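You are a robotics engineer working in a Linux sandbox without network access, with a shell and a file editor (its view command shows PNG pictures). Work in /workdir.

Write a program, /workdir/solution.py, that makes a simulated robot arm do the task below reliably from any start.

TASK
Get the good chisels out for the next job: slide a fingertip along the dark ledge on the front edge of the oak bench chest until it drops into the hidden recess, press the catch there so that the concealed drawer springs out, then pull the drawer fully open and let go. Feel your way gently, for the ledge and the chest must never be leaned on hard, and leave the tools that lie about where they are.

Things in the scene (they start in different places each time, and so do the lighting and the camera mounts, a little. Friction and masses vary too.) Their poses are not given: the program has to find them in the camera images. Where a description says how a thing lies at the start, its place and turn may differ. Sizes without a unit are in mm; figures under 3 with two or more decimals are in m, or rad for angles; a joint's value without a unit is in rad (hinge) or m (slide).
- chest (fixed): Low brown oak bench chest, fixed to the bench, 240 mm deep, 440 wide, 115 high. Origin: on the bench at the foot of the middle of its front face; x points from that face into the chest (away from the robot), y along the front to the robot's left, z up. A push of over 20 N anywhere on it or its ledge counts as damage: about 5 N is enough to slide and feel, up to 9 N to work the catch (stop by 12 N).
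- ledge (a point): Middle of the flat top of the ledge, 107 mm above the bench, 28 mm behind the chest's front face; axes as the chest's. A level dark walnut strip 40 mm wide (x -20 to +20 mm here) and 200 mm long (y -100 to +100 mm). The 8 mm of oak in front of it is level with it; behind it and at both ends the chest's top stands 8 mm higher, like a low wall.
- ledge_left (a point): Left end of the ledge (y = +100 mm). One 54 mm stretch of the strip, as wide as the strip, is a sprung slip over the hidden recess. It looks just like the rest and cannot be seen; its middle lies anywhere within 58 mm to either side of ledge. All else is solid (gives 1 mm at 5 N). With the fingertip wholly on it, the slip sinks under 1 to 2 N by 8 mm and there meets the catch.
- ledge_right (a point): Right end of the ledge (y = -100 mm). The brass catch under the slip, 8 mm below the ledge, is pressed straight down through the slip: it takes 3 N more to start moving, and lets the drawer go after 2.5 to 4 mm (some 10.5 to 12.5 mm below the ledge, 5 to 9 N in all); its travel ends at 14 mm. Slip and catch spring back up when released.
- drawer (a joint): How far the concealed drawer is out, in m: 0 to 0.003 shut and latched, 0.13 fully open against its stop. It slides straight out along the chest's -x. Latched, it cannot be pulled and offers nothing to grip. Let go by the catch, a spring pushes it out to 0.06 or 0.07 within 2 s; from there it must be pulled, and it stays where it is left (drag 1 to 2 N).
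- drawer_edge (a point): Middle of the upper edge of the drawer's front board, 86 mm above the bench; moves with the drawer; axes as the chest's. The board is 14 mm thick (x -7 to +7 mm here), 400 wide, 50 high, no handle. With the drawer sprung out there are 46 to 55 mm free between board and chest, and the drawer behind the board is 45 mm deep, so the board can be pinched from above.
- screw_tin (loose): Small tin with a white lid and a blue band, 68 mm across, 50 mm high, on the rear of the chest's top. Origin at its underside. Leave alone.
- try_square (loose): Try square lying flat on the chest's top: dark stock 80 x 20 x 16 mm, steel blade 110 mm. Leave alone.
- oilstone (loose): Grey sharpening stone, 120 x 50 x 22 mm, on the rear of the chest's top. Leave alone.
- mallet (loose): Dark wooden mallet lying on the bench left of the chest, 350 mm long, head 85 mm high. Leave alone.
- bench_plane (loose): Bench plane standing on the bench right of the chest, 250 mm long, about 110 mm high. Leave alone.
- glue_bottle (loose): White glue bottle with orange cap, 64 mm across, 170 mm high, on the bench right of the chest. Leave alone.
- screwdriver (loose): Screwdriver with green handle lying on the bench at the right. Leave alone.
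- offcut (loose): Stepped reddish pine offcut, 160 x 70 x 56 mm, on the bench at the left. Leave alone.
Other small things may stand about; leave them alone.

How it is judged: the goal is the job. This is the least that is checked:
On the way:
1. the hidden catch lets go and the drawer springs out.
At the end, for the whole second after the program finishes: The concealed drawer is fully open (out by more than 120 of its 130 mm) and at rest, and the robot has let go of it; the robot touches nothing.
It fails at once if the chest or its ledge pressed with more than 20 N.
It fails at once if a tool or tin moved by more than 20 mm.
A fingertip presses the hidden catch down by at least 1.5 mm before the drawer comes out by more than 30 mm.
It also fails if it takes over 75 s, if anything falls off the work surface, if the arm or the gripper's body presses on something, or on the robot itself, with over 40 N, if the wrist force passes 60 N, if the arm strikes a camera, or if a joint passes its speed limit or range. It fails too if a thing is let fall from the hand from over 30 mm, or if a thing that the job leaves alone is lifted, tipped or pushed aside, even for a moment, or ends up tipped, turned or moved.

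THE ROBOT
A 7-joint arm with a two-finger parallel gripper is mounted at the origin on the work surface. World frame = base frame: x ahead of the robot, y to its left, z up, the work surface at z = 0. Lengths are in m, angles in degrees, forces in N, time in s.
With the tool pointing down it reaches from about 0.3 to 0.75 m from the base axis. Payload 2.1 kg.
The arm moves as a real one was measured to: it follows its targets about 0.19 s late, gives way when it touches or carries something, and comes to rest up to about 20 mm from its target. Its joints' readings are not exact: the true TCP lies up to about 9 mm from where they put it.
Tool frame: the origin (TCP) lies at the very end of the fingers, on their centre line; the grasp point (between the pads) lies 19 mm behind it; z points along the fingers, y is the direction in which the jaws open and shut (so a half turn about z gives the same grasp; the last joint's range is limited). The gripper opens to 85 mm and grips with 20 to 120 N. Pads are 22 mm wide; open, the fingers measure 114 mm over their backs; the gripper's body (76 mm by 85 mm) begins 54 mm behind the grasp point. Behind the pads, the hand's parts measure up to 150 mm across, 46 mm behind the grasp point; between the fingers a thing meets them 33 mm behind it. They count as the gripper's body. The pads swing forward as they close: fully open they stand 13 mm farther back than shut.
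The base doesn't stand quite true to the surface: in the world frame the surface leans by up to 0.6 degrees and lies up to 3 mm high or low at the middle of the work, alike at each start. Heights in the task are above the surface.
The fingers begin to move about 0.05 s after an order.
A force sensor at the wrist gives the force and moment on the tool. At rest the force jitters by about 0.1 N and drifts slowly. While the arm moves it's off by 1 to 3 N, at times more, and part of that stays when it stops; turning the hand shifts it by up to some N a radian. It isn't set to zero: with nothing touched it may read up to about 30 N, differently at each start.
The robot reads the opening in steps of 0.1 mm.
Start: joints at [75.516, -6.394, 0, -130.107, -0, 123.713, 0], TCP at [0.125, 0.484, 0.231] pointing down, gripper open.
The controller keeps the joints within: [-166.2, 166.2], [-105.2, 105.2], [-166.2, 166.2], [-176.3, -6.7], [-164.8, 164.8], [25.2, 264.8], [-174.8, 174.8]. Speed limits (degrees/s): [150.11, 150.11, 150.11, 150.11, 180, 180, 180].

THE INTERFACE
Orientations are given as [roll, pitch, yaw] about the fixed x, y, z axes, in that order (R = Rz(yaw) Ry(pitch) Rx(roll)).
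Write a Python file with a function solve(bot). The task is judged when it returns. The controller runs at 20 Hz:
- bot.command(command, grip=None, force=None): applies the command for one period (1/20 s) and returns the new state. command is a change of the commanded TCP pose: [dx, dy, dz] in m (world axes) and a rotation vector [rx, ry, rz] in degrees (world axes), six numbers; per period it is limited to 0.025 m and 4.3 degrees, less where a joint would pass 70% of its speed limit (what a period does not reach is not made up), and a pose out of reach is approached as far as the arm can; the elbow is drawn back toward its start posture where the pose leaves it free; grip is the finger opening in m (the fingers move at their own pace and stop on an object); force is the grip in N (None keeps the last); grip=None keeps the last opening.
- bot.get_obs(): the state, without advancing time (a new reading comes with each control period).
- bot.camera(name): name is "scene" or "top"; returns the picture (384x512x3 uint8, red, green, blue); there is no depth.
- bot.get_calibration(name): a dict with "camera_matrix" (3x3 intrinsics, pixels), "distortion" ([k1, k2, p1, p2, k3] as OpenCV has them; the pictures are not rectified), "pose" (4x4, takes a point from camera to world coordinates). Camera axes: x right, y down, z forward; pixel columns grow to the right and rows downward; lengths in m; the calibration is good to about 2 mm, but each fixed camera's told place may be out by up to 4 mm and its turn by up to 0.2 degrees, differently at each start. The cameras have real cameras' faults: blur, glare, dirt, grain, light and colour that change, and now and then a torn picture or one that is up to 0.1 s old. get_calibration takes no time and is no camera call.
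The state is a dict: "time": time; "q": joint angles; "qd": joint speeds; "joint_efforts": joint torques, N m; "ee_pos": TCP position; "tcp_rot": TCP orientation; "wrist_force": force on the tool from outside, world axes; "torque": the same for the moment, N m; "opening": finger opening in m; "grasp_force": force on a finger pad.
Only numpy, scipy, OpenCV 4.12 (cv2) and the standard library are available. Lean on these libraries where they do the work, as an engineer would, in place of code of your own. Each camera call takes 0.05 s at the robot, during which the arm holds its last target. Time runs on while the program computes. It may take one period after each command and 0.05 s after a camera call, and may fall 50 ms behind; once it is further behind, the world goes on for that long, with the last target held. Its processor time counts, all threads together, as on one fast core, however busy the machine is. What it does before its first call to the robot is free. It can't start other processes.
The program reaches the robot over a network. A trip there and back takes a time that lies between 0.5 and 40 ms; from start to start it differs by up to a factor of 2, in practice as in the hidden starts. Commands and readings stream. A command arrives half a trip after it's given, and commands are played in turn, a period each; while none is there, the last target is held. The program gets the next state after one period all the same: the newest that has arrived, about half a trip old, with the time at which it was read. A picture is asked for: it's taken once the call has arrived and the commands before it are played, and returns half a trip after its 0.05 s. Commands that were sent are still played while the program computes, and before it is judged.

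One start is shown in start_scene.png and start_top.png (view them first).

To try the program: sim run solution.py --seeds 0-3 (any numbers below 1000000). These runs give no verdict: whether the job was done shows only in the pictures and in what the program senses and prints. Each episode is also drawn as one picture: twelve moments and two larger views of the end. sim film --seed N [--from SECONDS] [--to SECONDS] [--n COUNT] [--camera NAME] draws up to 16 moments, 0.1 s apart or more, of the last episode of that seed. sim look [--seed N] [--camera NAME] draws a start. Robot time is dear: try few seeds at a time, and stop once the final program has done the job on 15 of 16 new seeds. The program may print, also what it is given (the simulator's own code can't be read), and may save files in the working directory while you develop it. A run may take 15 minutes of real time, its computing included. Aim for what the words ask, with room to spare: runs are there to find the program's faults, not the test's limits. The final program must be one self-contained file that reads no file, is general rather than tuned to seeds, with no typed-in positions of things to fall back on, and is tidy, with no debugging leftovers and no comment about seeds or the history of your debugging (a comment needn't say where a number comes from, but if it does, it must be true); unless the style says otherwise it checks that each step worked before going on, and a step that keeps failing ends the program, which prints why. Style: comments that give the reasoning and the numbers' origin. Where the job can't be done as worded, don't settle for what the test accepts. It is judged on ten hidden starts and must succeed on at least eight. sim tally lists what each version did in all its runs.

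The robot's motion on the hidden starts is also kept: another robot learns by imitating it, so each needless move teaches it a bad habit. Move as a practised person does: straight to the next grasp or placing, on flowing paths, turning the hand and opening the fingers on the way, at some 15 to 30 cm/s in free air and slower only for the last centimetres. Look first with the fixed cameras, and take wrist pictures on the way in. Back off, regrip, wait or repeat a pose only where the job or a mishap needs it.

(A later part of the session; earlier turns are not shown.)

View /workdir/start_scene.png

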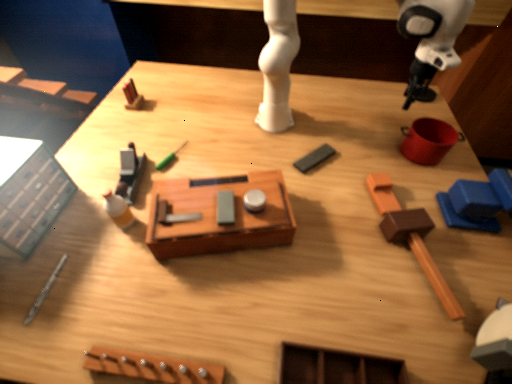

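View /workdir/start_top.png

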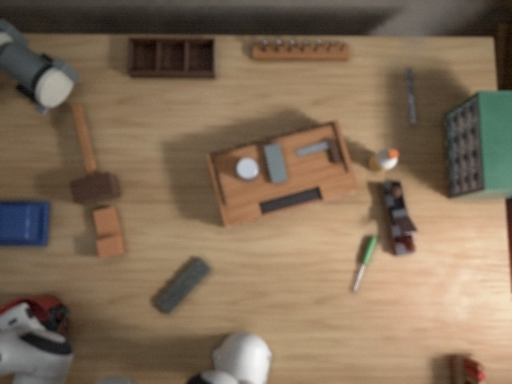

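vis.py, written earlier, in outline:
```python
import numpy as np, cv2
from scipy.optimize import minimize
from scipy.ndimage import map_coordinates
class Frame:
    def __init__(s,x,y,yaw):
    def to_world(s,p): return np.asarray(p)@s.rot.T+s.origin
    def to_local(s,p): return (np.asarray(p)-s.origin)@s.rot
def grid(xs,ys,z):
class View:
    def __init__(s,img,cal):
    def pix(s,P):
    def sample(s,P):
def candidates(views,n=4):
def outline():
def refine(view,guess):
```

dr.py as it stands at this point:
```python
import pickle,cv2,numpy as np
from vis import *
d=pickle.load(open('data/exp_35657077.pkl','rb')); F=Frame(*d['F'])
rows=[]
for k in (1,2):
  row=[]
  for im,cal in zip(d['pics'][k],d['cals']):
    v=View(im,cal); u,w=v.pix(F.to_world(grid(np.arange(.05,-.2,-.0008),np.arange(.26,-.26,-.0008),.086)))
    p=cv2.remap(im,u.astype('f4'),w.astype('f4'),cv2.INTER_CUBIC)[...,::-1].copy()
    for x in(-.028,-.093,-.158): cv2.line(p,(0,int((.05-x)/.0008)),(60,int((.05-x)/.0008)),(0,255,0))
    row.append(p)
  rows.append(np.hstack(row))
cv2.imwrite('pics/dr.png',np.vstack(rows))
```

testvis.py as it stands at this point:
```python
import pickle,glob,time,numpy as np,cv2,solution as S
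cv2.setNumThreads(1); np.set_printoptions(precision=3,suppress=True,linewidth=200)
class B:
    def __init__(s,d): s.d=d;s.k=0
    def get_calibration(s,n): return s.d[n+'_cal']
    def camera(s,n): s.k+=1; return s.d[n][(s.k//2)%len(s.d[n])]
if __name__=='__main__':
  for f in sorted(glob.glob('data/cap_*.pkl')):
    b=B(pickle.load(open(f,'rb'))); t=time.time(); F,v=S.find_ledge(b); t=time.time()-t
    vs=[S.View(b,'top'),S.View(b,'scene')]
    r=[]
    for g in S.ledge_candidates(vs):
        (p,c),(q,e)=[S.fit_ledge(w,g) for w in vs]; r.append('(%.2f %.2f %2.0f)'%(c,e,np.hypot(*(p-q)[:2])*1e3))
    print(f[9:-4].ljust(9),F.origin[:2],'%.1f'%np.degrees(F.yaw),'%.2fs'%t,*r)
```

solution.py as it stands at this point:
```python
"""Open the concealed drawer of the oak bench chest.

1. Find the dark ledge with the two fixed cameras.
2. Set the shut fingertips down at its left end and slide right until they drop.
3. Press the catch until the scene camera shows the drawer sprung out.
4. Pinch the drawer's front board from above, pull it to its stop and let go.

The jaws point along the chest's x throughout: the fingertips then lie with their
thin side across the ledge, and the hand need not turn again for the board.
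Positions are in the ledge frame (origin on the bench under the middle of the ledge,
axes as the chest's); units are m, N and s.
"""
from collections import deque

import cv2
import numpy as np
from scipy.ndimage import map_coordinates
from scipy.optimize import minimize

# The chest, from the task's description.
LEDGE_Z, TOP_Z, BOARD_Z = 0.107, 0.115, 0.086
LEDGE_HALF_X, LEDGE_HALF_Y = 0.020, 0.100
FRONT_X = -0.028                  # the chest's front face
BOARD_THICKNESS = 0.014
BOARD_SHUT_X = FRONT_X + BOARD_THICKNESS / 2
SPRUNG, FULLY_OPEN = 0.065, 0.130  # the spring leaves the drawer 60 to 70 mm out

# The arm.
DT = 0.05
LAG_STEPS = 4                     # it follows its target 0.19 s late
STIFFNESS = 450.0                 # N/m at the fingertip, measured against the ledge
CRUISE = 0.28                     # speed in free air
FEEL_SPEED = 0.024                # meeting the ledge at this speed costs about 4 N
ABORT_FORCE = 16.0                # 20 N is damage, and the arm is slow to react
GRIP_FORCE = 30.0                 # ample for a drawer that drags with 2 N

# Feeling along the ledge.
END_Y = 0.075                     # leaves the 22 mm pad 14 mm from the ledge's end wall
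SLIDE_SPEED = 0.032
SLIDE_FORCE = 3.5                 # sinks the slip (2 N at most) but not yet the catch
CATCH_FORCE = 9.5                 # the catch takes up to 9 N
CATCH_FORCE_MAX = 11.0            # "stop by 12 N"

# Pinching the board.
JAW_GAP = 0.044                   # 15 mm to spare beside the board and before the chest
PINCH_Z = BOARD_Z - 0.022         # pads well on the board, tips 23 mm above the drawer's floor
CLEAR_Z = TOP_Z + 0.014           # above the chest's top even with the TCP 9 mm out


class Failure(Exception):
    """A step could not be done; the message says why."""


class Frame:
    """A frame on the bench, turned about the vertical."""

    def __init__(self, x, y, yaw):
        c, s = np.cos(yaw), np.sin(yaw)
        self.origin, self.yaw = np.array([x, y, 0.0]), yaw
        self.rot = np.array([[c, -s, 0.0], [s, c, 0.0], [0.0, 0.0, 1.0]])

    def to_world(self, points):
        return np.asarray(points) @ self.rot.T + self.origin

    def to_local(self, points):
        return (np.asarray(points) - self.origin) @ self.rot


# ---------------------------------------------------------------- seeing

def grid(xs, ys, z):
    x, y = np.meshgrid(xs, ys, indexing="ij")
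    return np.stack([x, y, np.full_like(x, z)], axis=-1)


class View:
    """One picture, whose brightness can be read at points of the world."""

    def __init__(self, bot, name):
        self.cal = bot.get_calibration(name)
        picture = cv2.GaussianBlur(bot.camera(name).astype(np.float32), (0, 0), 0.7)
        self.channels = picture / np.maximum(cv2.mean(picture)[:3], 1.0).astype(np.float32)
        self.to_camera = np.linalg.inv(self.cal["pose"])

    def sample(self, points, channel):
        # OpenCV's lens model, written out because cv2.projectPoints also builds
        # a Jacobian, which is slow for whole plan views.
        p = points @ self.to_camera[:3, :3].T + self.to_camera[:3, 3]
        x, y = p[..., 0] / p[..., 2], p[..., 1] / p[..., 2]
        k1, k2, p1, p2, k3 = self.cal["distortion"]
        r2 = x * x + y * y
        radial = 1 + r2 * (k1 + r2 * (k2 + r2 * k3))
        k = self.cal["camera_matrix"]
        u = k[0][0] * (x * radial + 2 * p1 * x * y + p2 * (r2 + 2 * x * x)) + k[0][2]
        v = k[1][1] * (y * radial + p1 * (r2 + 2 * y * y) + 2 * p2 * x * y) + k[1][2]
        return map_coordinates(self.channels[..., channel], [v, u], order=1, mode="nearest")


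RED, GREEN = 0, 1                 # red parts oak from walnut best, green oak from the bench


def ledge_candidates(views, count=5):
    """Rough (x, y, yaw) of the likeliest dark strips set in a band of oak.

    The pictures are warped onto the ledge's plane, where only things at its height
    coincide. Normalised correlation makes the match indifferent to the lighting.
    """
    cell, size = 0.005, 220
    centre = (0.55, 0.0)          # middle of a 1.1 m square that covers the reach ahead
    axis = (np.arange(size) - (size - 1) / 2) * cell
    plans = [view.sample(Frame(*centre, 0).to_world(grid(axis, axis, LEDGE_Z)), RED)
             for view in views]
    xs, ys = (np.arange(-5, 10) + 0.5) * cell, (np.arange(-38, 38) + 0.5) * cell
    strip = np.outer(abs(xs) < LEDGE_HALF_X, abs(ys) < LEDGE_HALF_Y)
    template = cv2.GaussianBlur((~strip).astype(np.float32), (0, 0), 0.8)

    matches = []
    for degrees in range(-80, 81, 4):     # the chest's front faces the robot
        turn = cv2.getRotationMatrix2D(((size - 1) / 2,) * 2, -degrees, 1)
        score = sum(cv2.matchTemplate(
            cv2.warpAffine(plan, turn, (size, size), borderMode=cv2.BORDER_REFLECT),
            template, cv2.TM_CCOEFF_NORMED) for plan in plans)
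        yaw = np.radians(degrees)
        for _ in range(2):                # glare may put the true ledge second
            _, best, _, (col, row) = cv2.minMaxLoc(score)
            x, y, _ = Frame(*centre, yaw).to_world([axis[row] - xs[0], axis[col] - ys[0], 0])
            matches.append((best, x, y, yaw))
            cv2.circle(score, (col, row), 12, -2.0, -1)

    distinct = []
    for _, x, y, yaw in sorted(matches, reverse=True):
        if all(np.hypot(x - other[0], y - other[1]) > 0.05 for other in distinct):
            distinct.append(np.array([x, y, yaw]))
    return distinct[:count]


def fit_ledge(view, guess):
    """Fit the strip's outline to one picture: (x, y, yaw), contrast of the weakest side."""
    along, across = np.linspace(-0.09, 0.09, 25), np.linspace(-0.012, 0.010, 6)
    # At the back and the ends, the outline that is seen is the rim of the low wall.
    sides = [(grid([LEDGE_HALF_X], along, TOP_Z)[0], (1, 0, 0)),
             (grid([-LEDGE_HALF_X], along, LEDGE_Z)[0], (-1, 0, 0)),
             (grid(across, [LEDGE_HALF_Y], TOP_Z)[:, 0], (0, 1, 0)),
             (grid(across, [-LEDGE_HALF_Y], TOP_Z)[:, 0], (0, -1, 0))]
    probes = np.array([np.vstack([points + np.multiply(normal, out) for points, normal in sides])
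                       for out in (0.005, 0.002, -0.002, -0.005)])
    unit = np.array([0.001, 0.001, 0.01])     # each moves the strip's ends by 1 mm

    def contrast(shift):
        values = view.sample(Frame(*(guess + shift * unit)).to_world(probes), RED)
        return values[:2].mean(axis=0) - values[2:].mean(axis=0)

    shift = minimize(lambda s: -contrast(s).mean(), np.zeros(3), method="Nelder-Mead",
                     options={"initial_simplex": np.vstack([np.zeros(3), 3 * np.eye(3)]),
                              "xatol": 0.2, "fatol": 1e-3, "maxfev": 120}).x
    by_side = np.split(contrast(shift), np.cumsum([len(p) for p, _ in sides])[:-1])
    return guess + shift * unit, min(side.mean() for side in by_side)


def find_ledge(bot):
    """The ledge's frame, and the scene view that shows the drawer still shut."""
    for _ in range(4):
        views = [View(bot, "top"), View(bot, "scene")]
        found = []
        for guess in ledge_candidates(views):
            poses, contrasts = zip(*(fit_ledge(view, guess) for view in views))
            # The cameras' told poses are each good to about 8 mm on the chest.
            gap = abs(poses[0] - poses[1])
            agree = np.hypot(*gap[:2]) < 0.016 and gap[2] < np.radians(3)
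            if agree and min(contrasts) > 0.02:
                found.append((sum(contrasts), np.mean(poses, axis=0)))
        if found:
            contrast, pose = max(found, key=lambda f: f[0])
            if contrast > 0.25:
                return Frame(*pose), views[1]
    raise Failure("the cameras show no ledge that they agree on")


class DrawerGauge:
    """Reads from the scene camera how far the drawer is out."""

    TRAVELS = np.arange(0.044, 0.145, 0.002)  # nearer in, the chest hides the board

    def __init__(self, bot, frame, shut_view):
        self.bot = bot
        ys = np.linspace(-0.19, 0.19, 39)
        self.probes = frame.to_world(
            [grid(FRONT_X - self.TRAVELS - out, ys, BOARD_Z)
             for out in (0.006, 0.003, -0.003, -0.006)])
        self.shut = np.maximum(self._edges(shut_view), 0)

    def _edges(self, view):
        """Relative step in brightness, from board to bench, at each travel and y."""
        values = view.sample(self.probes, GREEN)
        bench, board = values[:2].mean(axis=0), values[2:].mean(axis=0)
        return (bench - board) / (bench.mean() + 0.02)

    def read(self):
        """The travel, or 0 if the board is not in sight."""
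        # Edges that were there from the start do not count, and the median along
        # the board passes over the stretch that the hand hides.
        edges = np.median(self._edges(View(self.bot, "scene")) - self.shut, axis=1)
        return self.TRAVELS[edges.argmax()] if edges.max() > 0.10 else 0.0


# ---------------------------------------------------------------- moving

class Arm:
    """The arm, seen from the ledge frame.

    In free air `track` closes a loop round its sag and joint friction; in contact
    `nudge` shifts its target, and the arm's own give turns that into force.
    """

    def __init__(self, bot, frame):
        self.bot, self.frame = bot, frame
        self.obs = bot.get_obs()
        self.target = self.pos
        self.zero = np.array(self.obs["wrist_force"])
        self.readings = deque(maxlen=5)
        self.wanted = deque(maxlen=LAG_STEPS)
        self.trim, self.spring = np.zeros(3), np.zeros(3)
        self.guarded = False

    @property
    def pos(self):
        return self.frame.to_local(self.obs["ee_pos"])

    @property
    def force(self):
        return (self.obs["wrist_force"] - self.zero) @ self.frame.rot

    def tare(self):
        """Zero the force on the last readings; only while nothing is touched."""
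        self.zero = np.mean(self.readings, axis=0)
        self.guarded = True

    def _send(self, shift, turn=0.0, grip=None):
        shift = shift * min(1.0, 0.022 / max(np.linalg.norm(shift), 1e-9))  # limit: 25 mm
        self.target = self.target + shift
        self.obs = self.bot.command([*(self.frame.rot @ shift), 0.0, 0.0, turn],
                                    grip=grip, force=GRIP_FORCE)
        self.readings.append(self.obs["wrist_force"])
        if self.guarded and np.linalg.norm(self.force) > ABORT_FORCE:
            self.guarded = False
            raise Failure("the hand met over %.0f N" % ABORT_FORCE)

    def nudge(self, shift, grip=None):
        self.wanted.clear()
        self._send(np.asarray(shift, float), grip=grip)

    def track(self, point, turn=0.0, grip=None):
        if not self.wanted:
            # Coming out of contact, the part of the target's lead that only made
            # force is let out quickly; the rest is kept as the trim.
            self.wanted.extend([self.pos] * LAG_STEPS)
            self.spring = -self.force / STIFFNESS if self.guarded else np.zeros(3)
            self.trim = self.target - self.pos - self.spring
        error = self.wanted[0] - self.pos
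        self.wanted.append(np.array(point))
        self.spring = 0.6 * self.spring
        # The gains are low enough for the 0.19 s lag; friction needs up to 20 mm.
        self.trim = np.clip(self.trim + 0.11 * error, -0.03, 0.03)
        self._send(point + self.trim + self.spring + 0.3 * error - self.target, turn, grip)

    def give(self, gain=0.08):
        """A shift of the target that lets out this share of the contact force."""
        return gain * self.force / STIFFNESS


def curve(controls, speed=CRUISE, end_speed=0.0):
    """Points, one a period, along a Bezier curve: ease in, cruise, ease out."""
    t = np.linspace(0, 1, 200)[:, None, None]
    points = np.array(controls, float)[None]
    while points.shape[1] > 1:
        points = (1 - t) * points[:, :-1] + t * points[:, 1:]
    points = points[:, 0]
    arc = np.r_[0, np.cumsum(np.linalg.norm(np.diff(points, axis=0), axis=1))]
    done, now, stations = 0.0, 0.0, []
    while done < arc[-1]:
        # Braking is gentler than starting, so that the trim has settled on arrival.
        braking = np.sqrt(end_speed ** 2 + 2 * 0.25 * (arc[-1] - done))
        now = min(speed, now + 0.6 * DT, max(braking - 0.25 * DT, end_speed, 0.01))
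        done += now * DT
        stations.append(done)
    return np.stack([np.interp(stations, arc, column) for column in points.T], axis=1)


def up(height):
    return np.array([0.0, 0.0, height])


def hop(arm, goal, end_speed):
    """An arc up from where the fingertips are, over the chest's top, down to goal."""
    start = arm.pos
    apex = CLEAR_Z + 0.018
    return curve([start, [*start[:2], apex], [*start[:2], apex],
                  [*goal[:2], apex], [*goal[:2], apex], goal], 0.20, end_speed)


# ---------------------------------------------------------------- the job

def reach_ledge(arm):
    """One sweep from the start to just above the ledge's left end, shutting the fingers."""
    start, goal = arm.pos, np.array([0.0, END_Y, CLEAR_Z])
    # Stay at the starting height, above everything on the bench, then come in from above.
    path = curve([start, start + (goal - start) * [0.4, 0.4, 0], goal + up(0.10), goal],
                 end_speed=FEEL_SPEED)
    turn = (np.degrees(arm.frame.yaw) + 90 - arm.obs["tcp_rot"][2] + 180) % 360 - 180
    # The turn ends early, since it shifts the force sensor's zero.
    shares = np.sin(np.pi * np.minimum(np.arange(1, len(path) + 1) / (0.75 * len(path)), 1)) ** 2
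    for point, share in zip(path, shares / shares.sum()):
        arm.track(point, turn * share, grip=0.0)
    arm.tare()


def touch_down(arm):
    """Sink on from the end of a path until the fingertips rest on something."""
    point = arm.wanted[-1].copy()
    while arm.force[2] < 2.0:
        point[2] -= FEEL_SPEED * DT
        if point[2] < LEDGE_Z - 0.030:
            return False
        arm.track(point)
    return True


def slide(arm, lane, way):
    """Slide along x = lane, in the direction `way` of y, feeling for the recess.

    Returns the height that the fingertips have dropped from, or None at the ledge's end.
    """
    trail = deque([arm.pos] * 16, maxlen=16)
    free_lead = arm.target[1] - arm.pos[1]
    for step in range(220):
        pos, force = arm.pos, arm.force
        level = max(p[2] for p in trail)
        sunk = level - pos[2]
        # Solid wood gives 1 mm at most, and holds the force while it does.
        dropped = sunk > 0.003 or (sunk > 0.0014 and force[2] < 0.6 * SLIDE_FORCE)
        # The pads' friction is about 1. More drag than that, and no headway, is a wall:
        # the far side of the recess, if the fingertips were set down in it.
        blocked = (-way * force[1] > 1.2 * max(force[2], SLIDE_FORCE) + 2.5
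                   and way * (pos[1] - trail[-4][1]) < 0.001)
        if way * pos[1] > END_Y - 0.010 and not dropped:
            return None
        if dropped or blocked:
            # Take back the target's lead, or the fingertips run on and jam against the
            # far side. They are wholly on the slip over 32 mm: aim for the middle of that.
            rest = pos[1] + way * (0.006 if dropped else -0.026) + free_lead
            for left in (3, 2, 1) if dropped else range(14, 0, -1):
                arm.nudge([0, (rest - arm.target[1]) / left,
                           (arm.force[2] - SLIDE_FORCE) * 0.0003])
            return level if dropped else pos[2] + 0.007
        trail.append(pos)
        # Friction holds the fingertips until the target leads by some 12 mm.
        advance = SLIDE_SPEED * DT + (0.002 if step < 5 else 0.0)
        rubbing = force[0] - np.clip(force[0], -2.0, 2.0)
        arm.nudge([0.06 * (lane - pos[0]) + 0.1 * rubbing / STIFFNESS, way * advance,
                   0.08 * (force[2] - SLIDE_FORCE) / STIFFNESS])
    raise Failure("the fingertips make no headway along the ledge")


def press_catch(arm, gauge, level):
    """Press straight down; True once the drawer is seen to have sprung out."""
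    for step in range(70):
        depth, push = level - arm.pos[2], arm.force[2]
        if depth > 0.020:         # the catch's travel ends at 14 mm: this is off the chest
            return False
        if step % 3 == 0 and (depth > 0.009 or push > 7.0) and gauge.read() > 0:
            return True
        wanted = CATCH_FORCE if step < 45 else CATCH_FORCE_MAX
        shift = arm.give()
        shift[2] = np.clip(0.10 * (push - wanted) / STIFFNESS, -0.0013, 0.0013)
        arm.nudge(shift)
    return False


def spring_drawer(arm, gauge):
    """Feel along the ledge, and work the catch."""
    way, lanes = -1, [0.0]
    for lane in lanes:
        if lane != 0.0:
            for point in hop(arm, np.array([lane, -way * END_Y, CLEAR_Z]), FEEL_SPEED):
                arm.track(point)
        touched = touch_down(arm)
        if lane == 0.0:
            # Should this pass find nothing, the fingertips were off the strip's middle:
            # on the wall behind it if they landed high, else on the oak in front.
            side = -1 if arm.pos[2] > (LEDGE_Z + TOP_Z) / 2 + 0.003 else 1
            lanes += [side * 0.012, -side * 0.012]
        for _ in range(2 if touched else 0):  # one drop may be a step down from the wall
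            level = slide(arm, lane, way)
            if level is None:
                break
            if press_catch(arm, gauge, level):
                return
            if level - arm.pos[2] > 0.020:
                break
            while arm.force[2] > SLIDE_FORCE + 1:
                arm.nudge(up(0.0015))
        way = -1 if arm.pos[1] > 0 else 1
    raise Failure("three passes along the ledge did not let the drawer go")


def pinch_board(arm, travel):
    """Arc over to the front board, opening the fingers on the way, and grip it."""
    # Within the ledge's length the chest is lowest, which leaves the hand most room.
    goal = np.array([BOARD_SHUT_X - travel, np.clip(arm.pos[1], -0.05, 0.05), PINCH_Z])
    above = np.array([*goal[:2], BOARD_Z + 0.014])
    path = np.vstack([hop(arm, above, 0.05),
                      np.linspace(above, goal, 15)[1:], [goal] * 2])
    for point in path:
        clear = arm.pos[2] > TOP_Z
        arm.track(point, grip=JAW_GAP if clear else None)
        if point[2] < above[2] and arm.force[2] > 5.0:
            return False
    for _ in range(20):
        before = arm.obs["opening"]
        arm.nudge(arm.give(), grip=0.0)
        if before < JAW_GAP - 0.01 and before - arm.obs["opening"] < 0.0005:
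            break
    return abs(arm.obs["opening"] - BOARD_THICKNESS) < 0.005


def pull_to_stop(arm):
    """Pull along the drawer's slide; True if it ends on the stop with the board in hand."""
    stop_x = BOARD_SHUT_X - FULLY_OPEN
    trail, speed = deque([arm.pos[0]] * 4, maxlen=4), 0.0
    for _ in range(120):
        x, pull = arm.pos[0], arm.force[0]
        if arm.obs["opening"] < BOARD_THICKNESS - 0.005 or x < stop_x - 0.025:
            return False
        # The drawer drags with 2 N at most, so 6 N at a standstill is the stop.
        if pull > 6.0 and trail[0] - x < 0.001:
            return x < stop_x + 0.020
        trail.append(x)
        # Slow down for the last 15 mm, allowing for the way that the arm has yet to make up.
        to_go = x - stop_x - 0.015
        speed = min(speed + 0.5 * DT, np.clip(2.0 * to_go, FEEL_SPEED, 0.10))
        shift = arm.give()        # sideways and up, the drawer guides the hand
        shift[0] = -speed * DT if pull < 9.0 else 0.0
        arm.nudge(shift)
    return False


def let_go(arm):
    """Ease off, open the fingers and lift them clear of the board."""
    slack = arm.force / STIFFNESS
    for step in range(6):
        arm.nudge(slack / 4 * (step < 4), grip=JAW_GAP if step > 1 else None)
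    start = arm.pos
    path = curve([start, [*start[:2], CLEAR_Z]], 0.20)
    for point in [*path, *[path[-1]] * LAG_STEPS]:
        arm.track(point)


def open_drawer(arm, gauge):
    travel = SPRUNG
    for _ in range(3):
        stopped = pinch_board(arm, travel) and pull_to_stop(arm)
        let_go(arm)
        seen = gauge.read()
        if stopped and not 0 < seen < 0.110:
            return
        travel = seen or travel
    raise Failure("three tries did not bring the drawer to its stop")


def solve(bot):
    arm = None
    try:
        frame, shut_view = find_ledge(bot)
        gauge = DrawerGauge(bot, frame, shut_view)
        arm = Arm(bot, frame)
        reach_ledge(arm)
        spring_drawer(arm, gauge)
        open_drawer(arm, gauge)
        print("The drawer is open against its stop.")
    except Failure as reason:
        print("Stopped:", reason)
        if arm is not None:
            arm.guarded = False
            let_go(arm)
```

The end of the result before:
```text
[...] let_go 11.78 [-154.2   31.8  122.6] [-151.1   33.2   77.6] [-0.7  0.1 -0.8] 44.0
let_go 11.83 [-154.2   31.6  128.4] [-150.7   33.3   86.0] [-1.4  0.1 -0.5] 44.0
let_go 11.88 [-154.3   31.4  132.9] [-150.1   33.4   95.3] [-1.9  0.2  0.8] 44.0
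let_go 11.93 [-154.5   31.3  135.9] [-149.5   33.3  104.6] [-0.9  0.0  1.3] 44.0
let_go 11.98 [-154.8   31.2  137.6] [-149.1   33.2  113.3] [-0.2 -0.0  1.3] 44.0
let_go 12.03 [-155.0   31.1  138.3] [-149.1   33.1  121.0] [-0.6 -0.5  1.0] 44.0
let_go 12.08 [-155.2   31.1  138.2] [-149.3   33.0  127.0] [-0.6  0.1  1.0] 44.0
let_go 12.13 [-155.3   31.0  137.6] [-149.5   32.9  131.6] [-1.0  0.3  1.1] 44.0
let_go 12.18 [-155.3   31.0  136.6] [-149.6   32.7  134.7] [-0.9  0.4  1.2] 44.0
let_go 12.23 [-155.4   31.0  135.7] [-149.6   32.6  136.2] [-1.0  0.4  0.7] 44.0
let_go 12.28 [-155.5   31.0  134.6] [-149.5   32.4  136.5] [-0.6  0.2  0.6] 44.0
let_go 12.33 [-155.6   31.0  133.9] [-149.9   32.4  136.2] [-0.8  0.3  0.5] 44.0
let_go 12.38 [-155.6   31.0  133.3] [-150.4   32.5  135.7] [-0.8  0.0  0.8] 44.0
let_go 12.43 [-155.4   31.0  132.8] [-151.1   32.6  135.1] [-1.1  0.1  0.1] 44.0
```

```bash
cd /workdir; cat > fit.py <<'E'
# joint-space surrogate of the arm in free air (development only)
import pickle,glob,numpy as np
from scipy.spatial.transform import Rotation as R
from scipy.optimize import least_squares
A=[0,0,0,.0825,-.0825,0,.088];D=[.333,0,.316,0,.384,0,0];AL=np.array([0,-1,1,1,-1,1,1])*np.pi/2
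def fk(q,L):
    T=np.eye(4);zs=[];ps=[]
    for a,d,al,t in zip(A,D,AL,q):
        ca,sa,c,s=np.cos(al),np.sin(al),np.cos(t),np.sin(t)
        T=T@np.array([[c,-s,0,a],[s*ca,c*ca,-sa,-sa*d],[s*sa,c*sa,ca,ca*d],[0,0,0,1]]);zs.append(T[:3,2]);ps.append(T[:3,3])
    p=T[:3,3]+T[:3,2]*L; zs=np.array(zs)
    return p,T[:3,:3],np.vstack([np.cross(zs,p-np.array(ps)).T,zs.T])
if __name__=='__main__':
  d=pickle.load(open('data/run_33427825.pkl','rb'));l=d['log']
  p,Rm,J=fk(np.radians(l[0]['q']),0);L=(l[0]['ee_pos']-p)@Rm[:,2];print(L,R.from_matrix(Rm).as_euler('xyz',True))
  # Cartesian regression: lead = a*v + b*acc + c*sign(v)
  for key in('33427825',):
    d=pickle.load(open(f'data/run_{key}.pkl','rb'));l=d['log']
    c=np.array([x['cmd'] for x in l]);p=np.array([x['pos'] for x in l]);f=np.array([x['f'] for x in l])
    v=np.gradient(p,.05,axis=0);a=np.gradient(v,.05,axis=0)
    ok=np.array([x['ph'] in('reach_ledge','touch_down','pinch_board','let_go') for x in l])&(np.linalg.norm(f,axis=1)<2.5)
    for dl in(0,1,2):
      for ax in range(3):
        y=(np.roll(c,dl,0)-p)[:,ax];X=np.c_[v[:,ax],a[:,ax],np.tanh(v[:,ax]/.015),np.ones(len(v))]
        m=ok.copy();m[:3]=0
        w=np.linalg.lstsq(X[m],y[m],rcond=None)[0];print(dl,ax,w.round(4),(X[m]@w-y[m]).std().round(4))
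E
python3 fit.py; cat > gauge.py <<'E'
import pickle,sys,glob,numpy as np,solution as S
for f in sys.argv[1:]:
    d=pickle.load(open(f,'rb'))
    class B:
        def get_calibration(s,n): return d['cals'][n]
        def camera(s,n): return s.im
    b=B(); pics=[p for p in d['pics'] if p[1]=='scene']; b.im=pics[0][3]
    g=S.DrawerGauge(b,S.Frame(*d['F']),S.View(b,'scene')); out=[]
    for ph,n,t,im in pics[1:]:
        b.im=im; e=np.median(g._edges(S.View(b,'scene'))-g.shut,axis=1)
        out.append('%s:%d(%.2f)'%(ph[0],g.TRAVELS[e.argmax()]*1e3+.5,e.max()))
    print(f[9:-4],*out)
E
python3 gauge.py data/run_*
```

```text
0.2804000000000001 [-179.99907173    0.30052717   75.51740492]
0 0 [ 0.1573  0.0202  0.0078 -0.0002] 0.0076
0 1 [ 0.1792  0.0288 -0.0004 -0.0011] 0.0024
0 2 [0.1719 0.0235 0.004  0.0031] 0.0029
1 0 [ 0.1164  0.0132  0.0074 -0.0005] 0.0074
1 1 [ 0.1326  0.0215 -0.0003 -0.0008] 0.0023
1 2 [0.149  0.0158 0.0029 0.0031] 0.0022
2 0 [ 0.0707  0.0072  0.0075 -0.0009] 0.0073
2 1 [ 0.085   0.0156 -0.0003 -0.0006] 0.0024
2 2 [0.1171 0.0087 0.002  0.003 ] 0.002
33427825 p:100(0.02) p:74(0.02) p:44(0.34) o:118(0.58)
35657077 p:86(0.01) p:44(0.34)
```

```bash
cd /workdir; cat > dr.py <<'E'
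import pickle,cv2,numpy as np,sys
import vis
from vis import *
tiles=[]
for f in sys.argv[1:]:
  d=pickle.load(open(f,'rb')); F=Frame(*d['F']); pics=[p for p in d['pics'] if p[1]=='scene']
  pr=[p for p in pics if p[0]=='press_catch']
  for p in (pr[-1],pics[-1]):
    im=p[3]; v=View(im,d['cals']['scene']); u,w=v.pix(F.to_world(grid(np.arange(.0,-.2,-.001),np.arange(.24,-.24,-.001),.086)))
    p=cv2.remap(im,u.astype('f4'),w.astype('f4'),cv2.INTER_CUBIC)[...,::-1].copy()
    for x in(-.028,-.093,-.158): cv2.line(p,(0,int(-x/.001)),(50,int(-x/.001)),(0,255,0))
    tiles.append(p)
while len(tiles)%4: tiles.append(tiles[0]*0)
cv2.imwrite('pics/dr.png',np.vstack([np.hstack(tiles[i:i+4]) for i in range(0,len(tiles),4)]))
E
python3 dr.py data/run_*
```

View /workdir/pics/dr.png

View /workdir/pics/film_22_4.png

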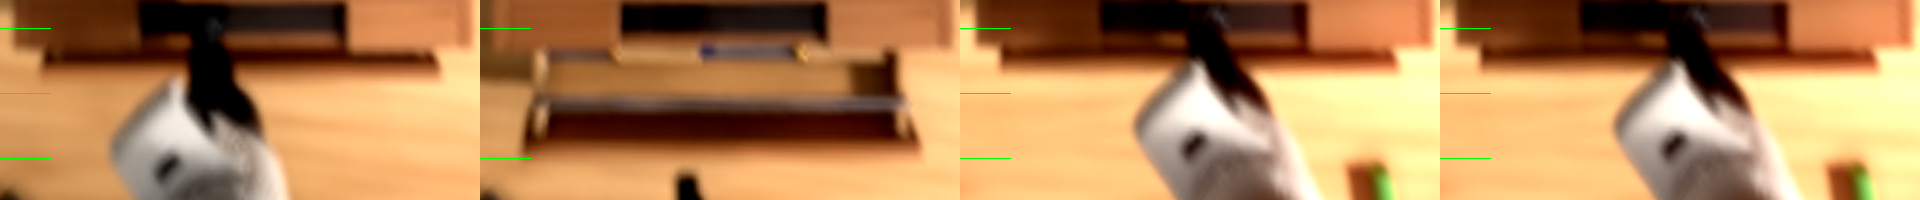

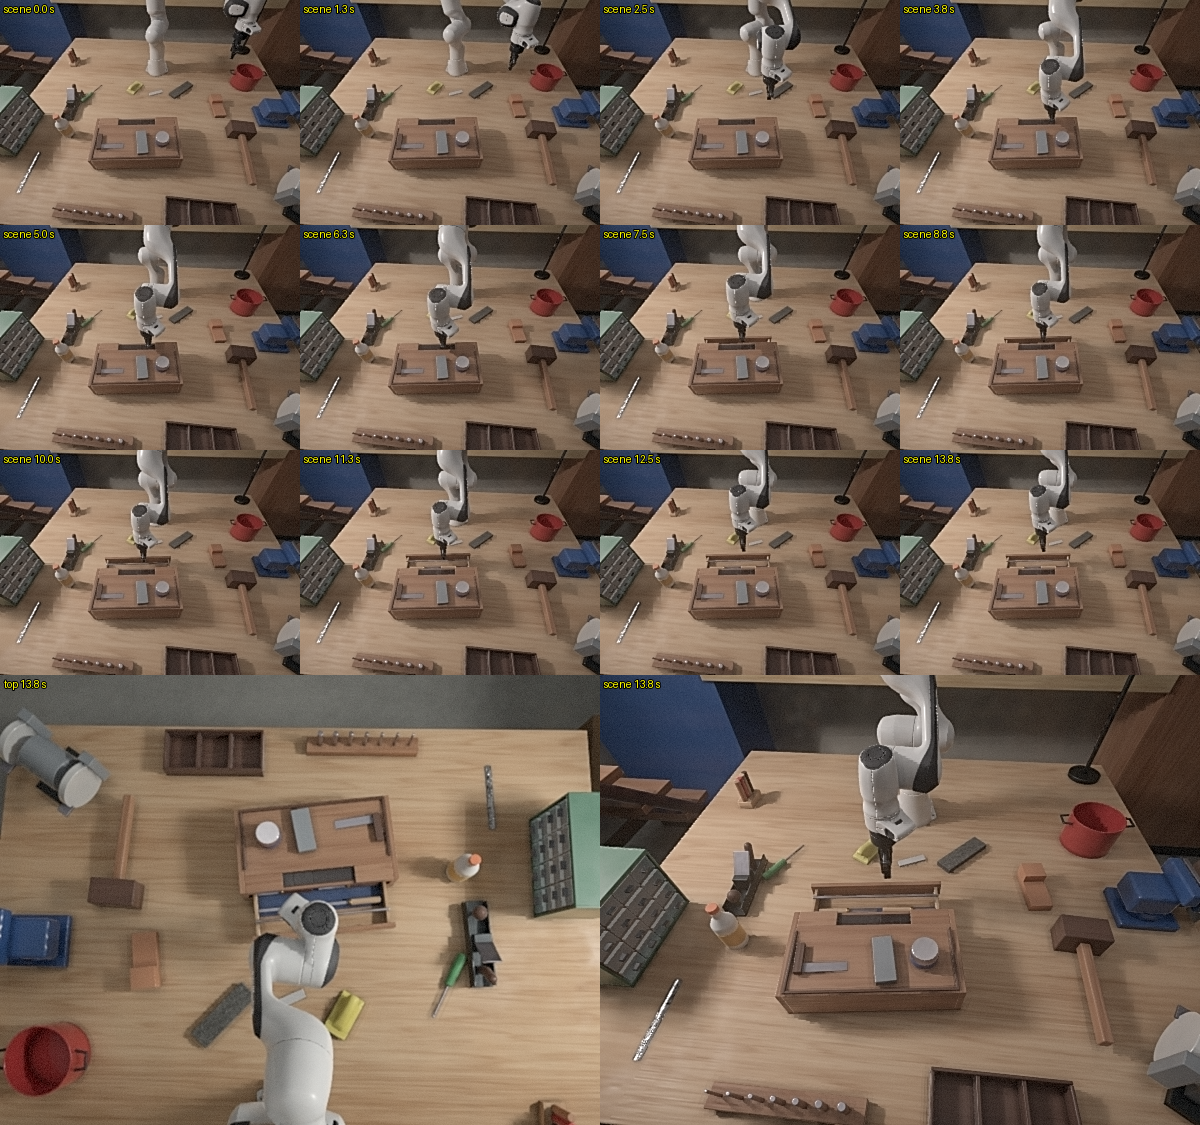

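```bash
cd /workdir; python3 - <<'E'
s=open('solution.py').read()
a=s.index('def find_ledge(bot):'); 
s=s[:a]+'''def find_ledge(bot):
    """The ledge's frame, and a gauge for the drawer that knows how it looks shut."""
    for _ in range(4):
        views = [View(bot, "top"), View(bot, "scene")]
        found = []
        for guess in ledge_candidates(views):
            poses, contrasts = map(np.array, zip(*(fit_ledge(view, guess) for view in views)))
            # A clear ledge has at least 0.17 (top) and 0.33 (scene) on its weakest side,
            # other dark things about 0. A camera that glare has blinded gets little say.
            clarity = np.clip(contrasts / [0.17, 0.33], 0.01, 1.0)
            pose = np.average(poses, axis=0, weights=clarity ** 2)
            # The cameras' told poses are each good to about 8 mm on the chest.
            clarity[np.linalg.norm((poses - guess)[:, :2], axis=1) > 0.016] = 0.0
            found.append((clarity.sum(), pose, poses[1] if clarity[1] > 0.5 else pose))
        score, pose, scene_pose = max(found, key=lambda f: f[0])
        if score > 0.9:
            return Frame(*pose), DrawerGauge(bot, Frame(*scene_pose), views[1])
    raise Failure("the cameras do not show the ledge")


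class DrawerGauge:
    """Reads from the scene camera how far the drawer is out.

    `frame` is the ledge as that camera sees it, so the camera's own error cancels.
    """

    STEP = 0.002
    OFFSETS = np.arange(0.040, 0.141, STEP)   # from the front face; the chest hides less

    def __init__(self, bot, frame, shut_view):
        self.bot = bot
        ys = np.linspace(-0.19, 0.19, 39)
        self.probes = frame.to_world(
            [grid(FRONT_X - self.OFFSETS - out, ys, BOARD_Z)
             for out in (0.006, 0.003, -0.003, -0.006)])
        self.shut = np.maximum(self._edges(shut_view), 0)

    def _edges(self, view):
        """Relative rise in brightness toward the robot, at each offset and y."""
        values = view.sample(self.probes, GREEN)
        outer, inner = values[:2].mean(axis=0), values[2:].mean(axis=0)
        return (outer - inner) / (outer.mean() + 0.02)

    def read(self):
        """The drawer's travel, or 0 if its board is not in sight."""
        # Edges that were there from the start do not count, and the median along
        # the board passes over the stretch that the hand hides.
        edges = np.median(self._edges(View(self.bot, "scene")) - self.shut, axis=1)
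        # The board shows two: shaded back face to lit top, then top to paler bench.
        apart = round(BOARD_THICKNESS / self.STEP)
        pairs = edges[apart:] + edges[:-apart]
        return self.OFFSETS[apart + pairs.argmax()] if pairs.max() > 0.20 else 0.0


# ---------------------------------------------------------------- moving

class Arm:
    """The arm, seen from the ledge frame.

    In free air `track` closes a loop round its sag and joint friction; in contact
    `nudge` shifts its target, and the arm's own give turns that into force.
    """

    def __init__(self, bot, frame):
        self.bot, self.frame = bot, frame
        self.obs = bot.get_obs()
        self.target = self.pos
        self.zero = np.array(self.obs["wrist_force"])
        self.readings = deque(maxlen=5)
        self.wanted = deque(maxlen=2 * LAG_STEPS)
        self.trim, self.spring = np.zeros(3), np.zeros(3)

    @property
    def pos(self):
        return self.frame.to_local(self.obs["ee_pos"])

    @property
    def force(self):
        return (self.obs["wrist_force"] - self.zero) @ self.frame.rot

    def tare(self):
        """Zero the force on the last readings; only while nothing is touched."""
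        self.zero = np.mean(self.readings, axis=0)

    def set_height(self, felt, true):
        """Take out the error in height, given one that was felt and is known."""
        self.frame.origin[2] += felt - true
        self.target[2] -= felt - true

    def _send(self, shift, turn=0.0, grip=None):
        shift = shift * min(1.0, 0.022 / max(np.linalg.norm(shift), 1e-9))  # limit: 25 mm
        self.target = self.target + shift
        self.obs = self.bot.command([*(self.frame.rot @ shift), 0.0, 0.0, turn],
                                    grip=grip, force=GRIP_FORCE)
        self.readings.append(self.obs["wrist_force"])

    def _guard(self):
        if np.linalg.norm(self.force) > ABORT_FORCE:
            self.ease_off()
            raise Failure(f"the hand met more than {ABORT_FORCE:.0f} N")

    def ease_off(self):
        """Draw the target back by as much as the contact force has bent the arm."""
        self.wanted.clear()
        slack = self.force / STIFFNESS
        for share in (0.5, 0.3, 0.2, 0.0, 0.0, 0.0):
            self._send(share * slack)

    def give(self):
        """A shift of the target that lets out a little of the contact force."""
        return 0.08 * self.force / STIFFNESS

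    def nudge(self, shift, grip=None):
        self.wanted.clear()
        self._send(np.asarray(shift, float), grip=grip)
        self._guard()

    def track(self, point, turn=0.0, grip=None):
        if not self.wanted:
            # Coming out of contact, the part of the target's lead that only made
            # force is let out quickly; the rest is kept as the trim.
            self.wanted.extend([self.pos] * self.wanted.maxlen)
            self.spring = -self.force / STIFFNESS
            self.trim = self.target - self.pos - self.spring
        # Being one to two lags behind on the path is no error: making that up
        # would only overshoot the next bend.
        past = np.array(self.wanted)[:LAG_STEPS + 1]
        errors = np.linspace(past[:-1], past[1:], 8).reshape(-1, 3) - self.pos
        error = errors[np.linalg.norm(errors, axis=1).argmin()]
        self.wanted.append(np.array(point))
        self.spring = 0.6 * self.spring
        # The gains are low enough for the lag; joint friction needs up to 20 mm of trim.
        self.trim = np.clip(self.trim + 0.11 * error, -0.025, 0.025)
        self._send(point + self.trim + self.spring + 0.4 * error - self.target, turn, grip)
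        self._guard()


def curve(controls, speed=CRUISE, end_speed=0.0):
    """Points, one a period, along a Bezier curve: ease in, cruise, ease out."""
    t = np.linspace(0, 1, 200)[:, None, None]
    points = np.array(controls, float)[None]
    while points.shape[1] > 1:
        points = (1 - t) * points[:, :-1] + t * points[:, 1:]
    points = points[:, 0]
    arc = np.r_[0, np.cumsum(np.linalg.norm(np.diff(points, axis=0), axis=1))]
    done, now, stations = 0.0, 0.0, [0.0]
    while done < arc[-1]:
        # Braking is gentler than starting, so that the trim has settled on arrival.
        braking = np.sqrt(end_speed ** 2 + 2 * 0.25 * (arc[-1] - done))
        now = min(speed, now + 0.6 * DT, max(braking - 0.25 * DT, end_speed, 0.01))
        done += now * DT
        stations.append(done)
    return np.stack([np.interp(stations[1:] or [0.0], arc, axis) for axis in points.T], axis=1)


def up(height):
    return np.array([0.0, 0.0, height])


def hop(start, goal, end_speed):
    """An arc straight up from start, across above the chest's top and straight down to goal."""
    rise, fall = (np.array([*p[:2], CLEAR_Z + 0.010]) for p in (start, goal))
    return curve([start, rise, rise, fall, fall, goal], 0.16, end_speed)


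def lift(arm):
    """Rise clear of the chest and the drawer, and come to rest."""
    start = arm.pos
    path = curve([start, [*start[:2], max(CLEAR_Z, start[2] + 0.010)]], 0.16)
    for point in [*path, *[path[-1]] * LAG_STEPS]:
        arm.track(point)


# ---------------------------------------------------------------- the job

def reach_ledge(arm):
    """One sweep from the start to just above the ledge's left end, shutting the fingers."""
    start, goal = arm.pos, np.array([0.0, END_Y, CLEAR_Z])
    # Stay at the starting height, above everything on the bench, then come in from above.
    path = curve([start, start + (goal - start) * [0.4, 0.4, 0], goal + up(0.10), goal],
                 end_speed=FEEL_SPEED)
    turn = (np.degrees(arm.frame.yaw) + 90 - arm.obs["tcp_rot"][2] + 180) % 360 - 180
    # The turn ends early, since it shifts the force sensor's zero.
    progress = np.minimum(np.arange(1, len(path) + 1) / (0.75 * len(path)), 1)
    shares = np.sin(np.pi * progress) ** 2
    for point, share in zip(path, shares / shares.sum()):
        arm.track(point, turn * share, grip=0.0)


def touch_down(arm):
    """Sink on from the end of a path; True once the fingertips rest on something."""
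    point = arm.wanted[-1].copy()
    for step in range(60):
        if step < LAG_STEPS:      # the arm is still clear, and slow: the best time to tare
            arm.tare()
        elif arm.force[2] > 2.0:
            return True
        if arm.pos[2] < LEDGE_Z - 0.022:      # the slip's 8 mm, and the errors in height
            break
        point[2] -= FEEL_SPEED * DT
        arm.track(point)
    return False


def lean(arm):
    """The change in the target's height that keeps the sliding force."""
    return np.clip(0.15 * (arm.force[2] - SLIDE_FORCE) / STIFFNESS, -0.0013, 0.0013)


def slide(arm, lane, way):
    """Slide along x = lane, in the direction `way` of y, feeling for the recess.

    Returns the height that the fingertips have dropped from, or None at the ledge's end.
    """
    trail = deque([arm.pos] * 16, maxlen=16)
    free_lead = arm.target[1] - arm.pos[1]
    for step in range(200):
        pos, force = arm.pos, arm.force
        level = max(p[2] for p in trail)
        # Solid wood gives 1 mm at most, and holds the force while it does.
        if level - pos[2] > (0.0014 if force[2] < 2.5 else 0.003):
            # Take back the target's lead, or the fingertips run on and jam against
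            # the far side: they lie wholly on the slip for only 32 mm.
            rest = pos[1] + free_lead + way * 0.008
            for left in (3, 2, 1):
                arm.nudge([0, (rest - arm.target[1]) / left, lean(arm)])
            return level
        if way * pos[1] > END_Y - 0.008:
            return None
        # The pads' friction is about 1. More drag than that, and no headway, is the far
        # side of the recess: the fingertips were set down in it. Go back to its middle.
        if (-way * force[1] > 1.2 * max(force[2], SLIDE_FORCE) + 2.5
                and way * (pos[1] - trail[-4][1]) < 0.001):
            for _ in range(40):
                if way * (pos[1] - arm.pos[1]) > 0.006:
                    break
                arm.nudge([0, -way * 0.002, lean(arm)])
            return pos[2] + 0.007             # the slip's 8 mm, less the wood's give
        # Friction holds the fingertips until the target leads by some 12 mm. Where
        # the ledge stops bearing them, go slower, so they have time to sink.
        advance = SLIDE_SPEED * DT * np.clip(force[2] / 3.0, 0.4, 1.0) + 0.002 * (step < 5)
        rubbing = force[0] - np.clip(force[0], -2.5, 2.5)     # against the wall behind
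        steer = (0.10 * (lane - pos[0]) - 0.5 * (pos[0] - trail[-1][0])
                 + 0.15 * rubbing / STIFFNESS)
        trail.append(pos)
        arm.nudge([steer, way * advance, lean(arm)])
    raise Failure("the fingertips make no headway along the ledge")


def press_catch(arm, gauge, level):
    """Press straight down; True once the drawer is seen to have sprung out."""
    for step in range(70):
        depth, push = level - arm.pos[2], arm.force[2]
        if depth > OFF_CHEST:
            return False
        # The catch lets go at 10.5 mm or deeper; look from just before that.
        if step % 2 == 0 and (depth > 0.009 or push > 8.0) and gauge.read() > 0:
            return True
        wanted = CATCH_FORCE if step < 45 else CATCH_FORCE_MAX
        shift = arm.give()        # side force would only bind the slip
        shift[2] = np.clip(0.12 * (push - wanted) / STIFFNESS, -0.0013, 0.0013)
        arm.nudge(shift)
    return False


def search_lane(arm, gauge, lane, way):
    """One pass along the ledge; True if it lets the drawer go."""
    for _ in range(2):            # the first drop may be a step down from the end wall
        level = slide(arm, lane, way)
        if level is None:
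            break
        if press_catch(arm, gauge, level):
            arm.set_height(level, LEDGE_Z)
            return True
        if level - arm.pos[2] > OFF_CHEST:
            break
        for _ in range(12):
            arm.nudge(up(lean(arm)))
    return False


def spring_drawer(arm, gauge):
    """Find the recess and work the catch. Returns the x at which the strip was found."""
    touched = touch_down(arm)
    landing = arm.pos[2]
    if touched and search_lane(arm, gauge, 0.0, -1):
        return 0.0
    # The fingertips have 13 mm to spare across the strip and must have been further
    # out: on the wall behind it if they landed high, else on the oak in front.
    side = -1 if landing > TOP_Z else 1
    for lane in (side * 0.012, -side * 0.012):
        way = -1 if arm.pos[1] > 0 else 1
        for point in hop(arm.pos, np.array([lane, -way * END_Y, CLEAR_Z + 0.008]), FEEL_SPEED):
            arm.track(point)
        if touch_down(arm) and search_lane(arm, gauge, lane, way):
            return lane
    raise Failure("three passes along the ledge did not let the drawer go")


def pinch_board(arm, x):
    """Arc over to the front board, opening the fingers on the way, and grip it."""
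    # Within the ledge's length the chest is lowest, which leaves the hand most room.
    goal = np.array([x, np.clip(arm.pos[1], -0.05, 0.05), PINCH_Z])
    above = np.array([*goal[:2], BOARD_Z + 0.018])
    for point in hop(arm.pos, above, 0.06):
        # Opened inside the recess, the fingers would wedge there.
        arm.track(point, grip=JAW_GAP if arm.pos[2] > TOP_Z else None)
    for point in [*np.linspace(above, goal, 13)[1:], *[goal] * 12]:
        arm.track(point, grip=JAW_GAP)
        if arm.force[2] > 5.0:    # a finger has come down on the board
            return False
        if arm.pos[2] < PINCH_Z + 0.005:      # the rest is covered while the fingers close
            break
    for _ in range(20):
        before = arm.obs["opening"]
        arm.nudge(arm.give(), grip=0.0)
        if before < JAW_GAP - 0.01 and before - arm.obs["opening"] < 0.0005:
            break
    return abs(arm.obs["opening"] - BOARD_THICKNESS) < 0.005


def pull_to_stop(arm, stop_x):
    """Pull along the drawer's slide; True if it ends on the stop with the board in hand."""
    trail, speed = deque([arm.pos[0]] * 4, maxlen=4), 0.0
    for _ in range(120):
        x, pull = arm.pos[0], arm.force[0]
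        if arm.obs["opening"] < BOARD_THICKNESS - 0.005 or x < stop_x - 0.025:
            return False
        # The drawer drags with 2 N at most, so 5.5 N at a standstill is the stop.
        if pull > 5.5 and trail[0] - x < 0.001:
            return x < stop_x + 0.020
        trail.append(x)
        # Creep over the last 12 mm, by which the stop's place may be out.
        speed = min(speed + 0.8 * DT, np.clip(2.2 * (x - stop_x - 0.012), FEEL_SPEED, 0.12))
        shift = arm.give()        # sideways and up, the drawer guides the hand
        shift[0] = -speed * DT if pull < 9.0 else 0.0
        arm.nudge(shift)
    return False


def let_go(arm):
    """Stop pulling, open the fingers and lift them clear of the board."""
    slack = [0.7 * arm.force[0] / STIFFNESS, 0.0, 0.0]        # joint friction holds the rest
    for step in range(4):
        arm.nudge(np.divide(slack, 4), grip=JAW_GAP if step > 1 else None)
    for _ in range(10):
        if arm.obs["opening"] > BOARD_THICKNESS + 0.012:
            break
        arm.nudge(np.zeros(3))
    lift(arm)


def open_drawer(arm, gauge, lane):
    """Pull the sprung drawer to its stop; `lane` is the error in x found on the ledge."""
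    shut_x, travel = BOARD_SHUT_X + lane, SPRUNG
    for shift in (0.0, -0.010, 0.010):
        stopped = (pinch_board(arm, shut_x - travel + shift)
                   and pull_to_stop(arm, shut_x - FULLY_OPEN))
        let_go(arm)
        seen = gauge.read()
        # The stop has been felt. The camera overrules that only if it sees the board
        # further in than its taking one of the board's edges for the other explains.
        if stopped and not 0 < seen < FULLY_OPEN - BOARD_THICKNESS - 0.006:
            return
        travel = seen or travel
    raise Failure("three tries did not bring the drawer to its stop")


def solve(bot):
    arm = None
    try:
        frame, gauge = find_ledge(bot)
        arm = Arm(bot, frame)
        reach_ledge(arm)
        open_drawer(arm, gauge, spring_drawer(arm, gauge))
        print("The drawer is open against its stop.")
    except Failure as reason:
        print("Stopped:", reason)
        if arm is not None:
            withdraw(arm)
'''
s=s.replace('''def solve(bot):''','''def withdraw(arm):
    """After a failure, get the hand off the chest if that can be done gently."""
    try:
        if arm.pos[0] < FRONT_X - 0.020:      # over the drawer, where there is room to open
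            let_go(arm)
        else:
            lift(arm)
    except Failure as reason:
        print("Could not withdraw:", reason)


def solve(bot):''')
s=s.replace("SLIDE_FORCE = 3.5                 # sinks the slip (2 N at most) but not yet the catch","SLIDE_FORCE = 4.0                 # twice what sinks the slip")
s=s.replace("CATCH_FORCE = 9.5                 # the catch takes up to 9 N","CATCH_FORCE = 9.0                 # the most that the catch should take")
s=s.replace('''# "stop by 12 N"\n''','''# if it holds all the same; the task says to stop by 12 N\nOFF_CHEST = 0.020                 # the catch bottoms at 14 mm, so this deep is beside the chest\n''')
s=s.replace("PINCH_Z = BOARD_Z - 0.022         # pads well on the board, tips 23 mm above the drawer's floor","PINCH_Z = BOARD_Z - 0.018         # pads well on the board, far above the drawer's floor")
s=s.replace("ABORT_FORCE = 16.0 ","ABORT_FORCE = 15.0 ")
open('solution.py','w').write(s)
w=open('wrap.txt').read()
w=w.replace("pos=a.frame.to_local(o['ee_pos'])","pos=a.frame.to_local(o['ee_pos']), dz=a.frame.origin[2]")
w=w.replace("_solve = solve\n","""_solve = solve
_read = DrawerGauge.read
_seen = []
def _r(self):
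    v=_read(self); _seen.append(int(v*1e3+.5)); return v
DrawerGauge.read=_r
""").replace("'follow')","'follow','_r','ease_off','_guard')").replace("print('key',k)","print('key',k,'gauge',_seen,'frame',s.arm and (s.arm.frame.origin.round(4),round(np.degrees(s.arm.frame.yaw),1)))")
open('wrap.txt','w').write(w)
E
sed -i 's/F,v=S.find_ledge/F,g=S.find_ledge/' testvis.py; python3 testvis.py | cut -c1-45
cat > gauge.py <<'E'
import pickle,sys,glob,numpy as np,solution as S
for f in sys.argv[1:]:
    d=pickle.load(open(f,'rb'))
    class B:
        def get_calibration(s,n): return d['cals'][n]
        def camera(s,n): return s.im[n]
    b=B(); b.im={p[1]:p[3] for p in d['pics'][:2]}
    F,g=S.find_ledge(b); out=[]
    for ph,n,t,im in d['pics'][2:]:
        b.im[n]=im; e=np.median(g._edges(S.View(b,'scene'))-g.shut,axis=1); e=e[7:]+e[:-7]
        out.append('%s:%d(%.2f)'%(ph[0],g.OFFSETS[7+e.argmax()]*1e3+.5,e.max()))
    print(f[9:-4],*out)
E
python3 gauge.py data/run_*;  cat solution.py wrap.txt > dev.py; sim run dev.py --seeds 2-3
```

```text
0         [ 0.676 -0.004] 20.8 0.14s (0.21 0.
1         [ 0.601 -0.007] 11.6 0.20s (-0.00 0
33095547  [0.627 0.042] 8.9 0.15s (0.17 0.50 
33427825  [ 0.599 -0.07 ] 6.2 0.14s (0.21 0.5
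33891569  [0.506 0.113] -10.1 0.13s (0.26 0.6
34063984  [0.505 0.096] -4.5 0.13s (0.17 0.54
34169431  [0.595 0.068] 11.3 0.12s (0.25 0.53
34256223  [0.513 0.17 ] -15.4 0.14s (0.20 0.4
34330998  [ 0.557 -0.093] -42.1 0.26s (0.25 0
34497424  [ 0.589 -0.141] 9.2 0.14s (0.32 0.3
35324870  [0.609 0.04 ] 10.9 0.13s (0.25 0.34
35657077  [ 0.625 -0.116] 1.9 0.14s (0.19 0.3
36405123  [ 0.562 -0.126] 14.6 0.17s (0.22 0.
36460269  [ 0.599 -0.008] 17.4 0.13s (0.37 0.
36690947  [0.691 0.042] 13.4 0.13s (0.21 0.57
36924248  [ 0.682 -0.118] -6.0 0.14s (0.23 0.
37061191  [0.552 0.031] -1.1 0.13s (0.22 0.38
37177327  [ 0.591 -0.039] 0.6 0.15s (0.17 0.4
33427825 p:112(0.03) p:110(0.02) p:54(0.52) o:126(1.05)
35657077 p:100(0.00) p:54(0.43)
seed 2: ran (22.02 s, 0.06 s of it while the program computed)
  peaks (forces smoothed over 0.04 s; joint_speed as a share of its limit): {'wrist_N': 17.11, 'joint_speed': 0.22}
  printed:
    Stopped: the hand met more than 15 N
    key 34330998 gauge [0, 0, 82, 56, 138] frame (array([ 0.5569, -0.0933,  0.0029]), np.float64(-42.1))
    reach_ledge   t= 3.56 end [ -3.2  76.8 135.2] |F|max 1.7 f [ 0.5  0.3 -0.4] open 0.0
    touch_down    t= 4.66 end [  1.9  77.8 109.9] |F|max 4.2 f [-1.  -0.6  4. ] open -0.0
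    slide         t= 7.96 end [ -1.5 -26.7 104.2] |F|max 7.1 f [-0.1  0.2  1.4] open -0.0
    press_catch   t= 8.97 end [ -1.8 -27.3  97.4] |F|max 6.4 f [ 0.1 -0.4  6.3] open -0.0
    pinch_board   t=11.37 end [-86.7 -29.1  71.5] |F|max 8.1 f [-0.7 -0.8  0.7] open 13.3
    pull_to_stop  t=12.92 end [-149.4  -28.4   70.8] |F|max 7.0 f [ 5.6 -0.1 -1.3] open 13.2
    let_go        t=13.17 end [-151.5  -28.8   69.7] |F|max 6.8 f [-0.3 -0.2  0.4] open 26.6
    lift          t=14.27 end [-152.8  -29.6  128.2] |F|max 1.0 f [-0.2  0.1  0.2] open 44.0
    pinch_board   t=16.47 end [-87.8 -29.6  70.2] |F|max 2.3 f [-0.4 -0.   0.3] open 5.0
    let_go        t=16.82 end [-87.5 -29.9  70.2] |F|max 0.5 f [-0.1 -0.2  0.3] open 33.3
    lift          t=17.92 end [-84.6 -27.6 127.6] |F|max 1.2 f [-0.1 -0.2  0.3] open 44.0
    pinch_board   t=19.82 end [-147.   -33.9   95.8] |F|max 22.5 f [ 0.1 -0.2  0. ] open 44.0
    let_go        t=20.02 end [-145.8  -36.4  113.4] |F|max 1.2 f [-0.1 -0.5  1.1] open 44.0
    lift          t=20.72 end [-148.4  -38.8  128. ] |F|max 0.9 f [-0.3  0.1  0.3] open 44.0
seed 3: ran (14.31 s)
  peaks (forces smoothed over 0.04 s; joint_speed as a share of its limit): {'wrist_N': 11.21, 'joint_speed': 0.26}
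  printed:
    The drawer is open against its stop.
    key 35657077 gauge [0, 0, 58, 128] frame (array([ 0.6254, -0.1161,  0.0034]), np.float64(1.9))
    reach_ledge   t= 3.55 end [ -1.3  78.6 135.5] |F|max 2.0 f [-0.2  0.3 -0.2] open 0.0
    touch_down    t= 4.60 end [  3.3  75.6 110.8] |F|max 2.1 f [-0.1  0.4  2. ] open -0.0
    slide         t= 6.80 end [ -4.9   8.7 106. ] |F|max 8.5 f [-0.5  1.   1.1] open -0.0
    press_catch   t= 7.71 end [-4.5  8.1 97.3] |F|max 10.6 f [-3.9  1.5  9.7] open -0.0
    pinch_board   t=10.06 end [-87.1   8.8  73.1] |F|max 11.4 f [-0.9  0.3  0.4] open 13.2
    pull_to_stop  t=11.61 end [-150.5    9.6   72.7] |F|max 6.1 f [ 5.7  0.2 -2.1] open 13.2
    let_go        t=11.86 end [-152.5    9.4   71.8] |F|max 6.6 f [-0.2  0.3 -0.4] open 26.6
    lift          t=12.96 end [-154.2   10.2  127.4] |F|max 0.9 f [-0.   0.2  0.1] open 44.0
seed 2 drawn, picture: /workdir/pics/film_24_2.png
seed 3 drawn, picture: /workdir/pics/film_24_3.png
2 run
```

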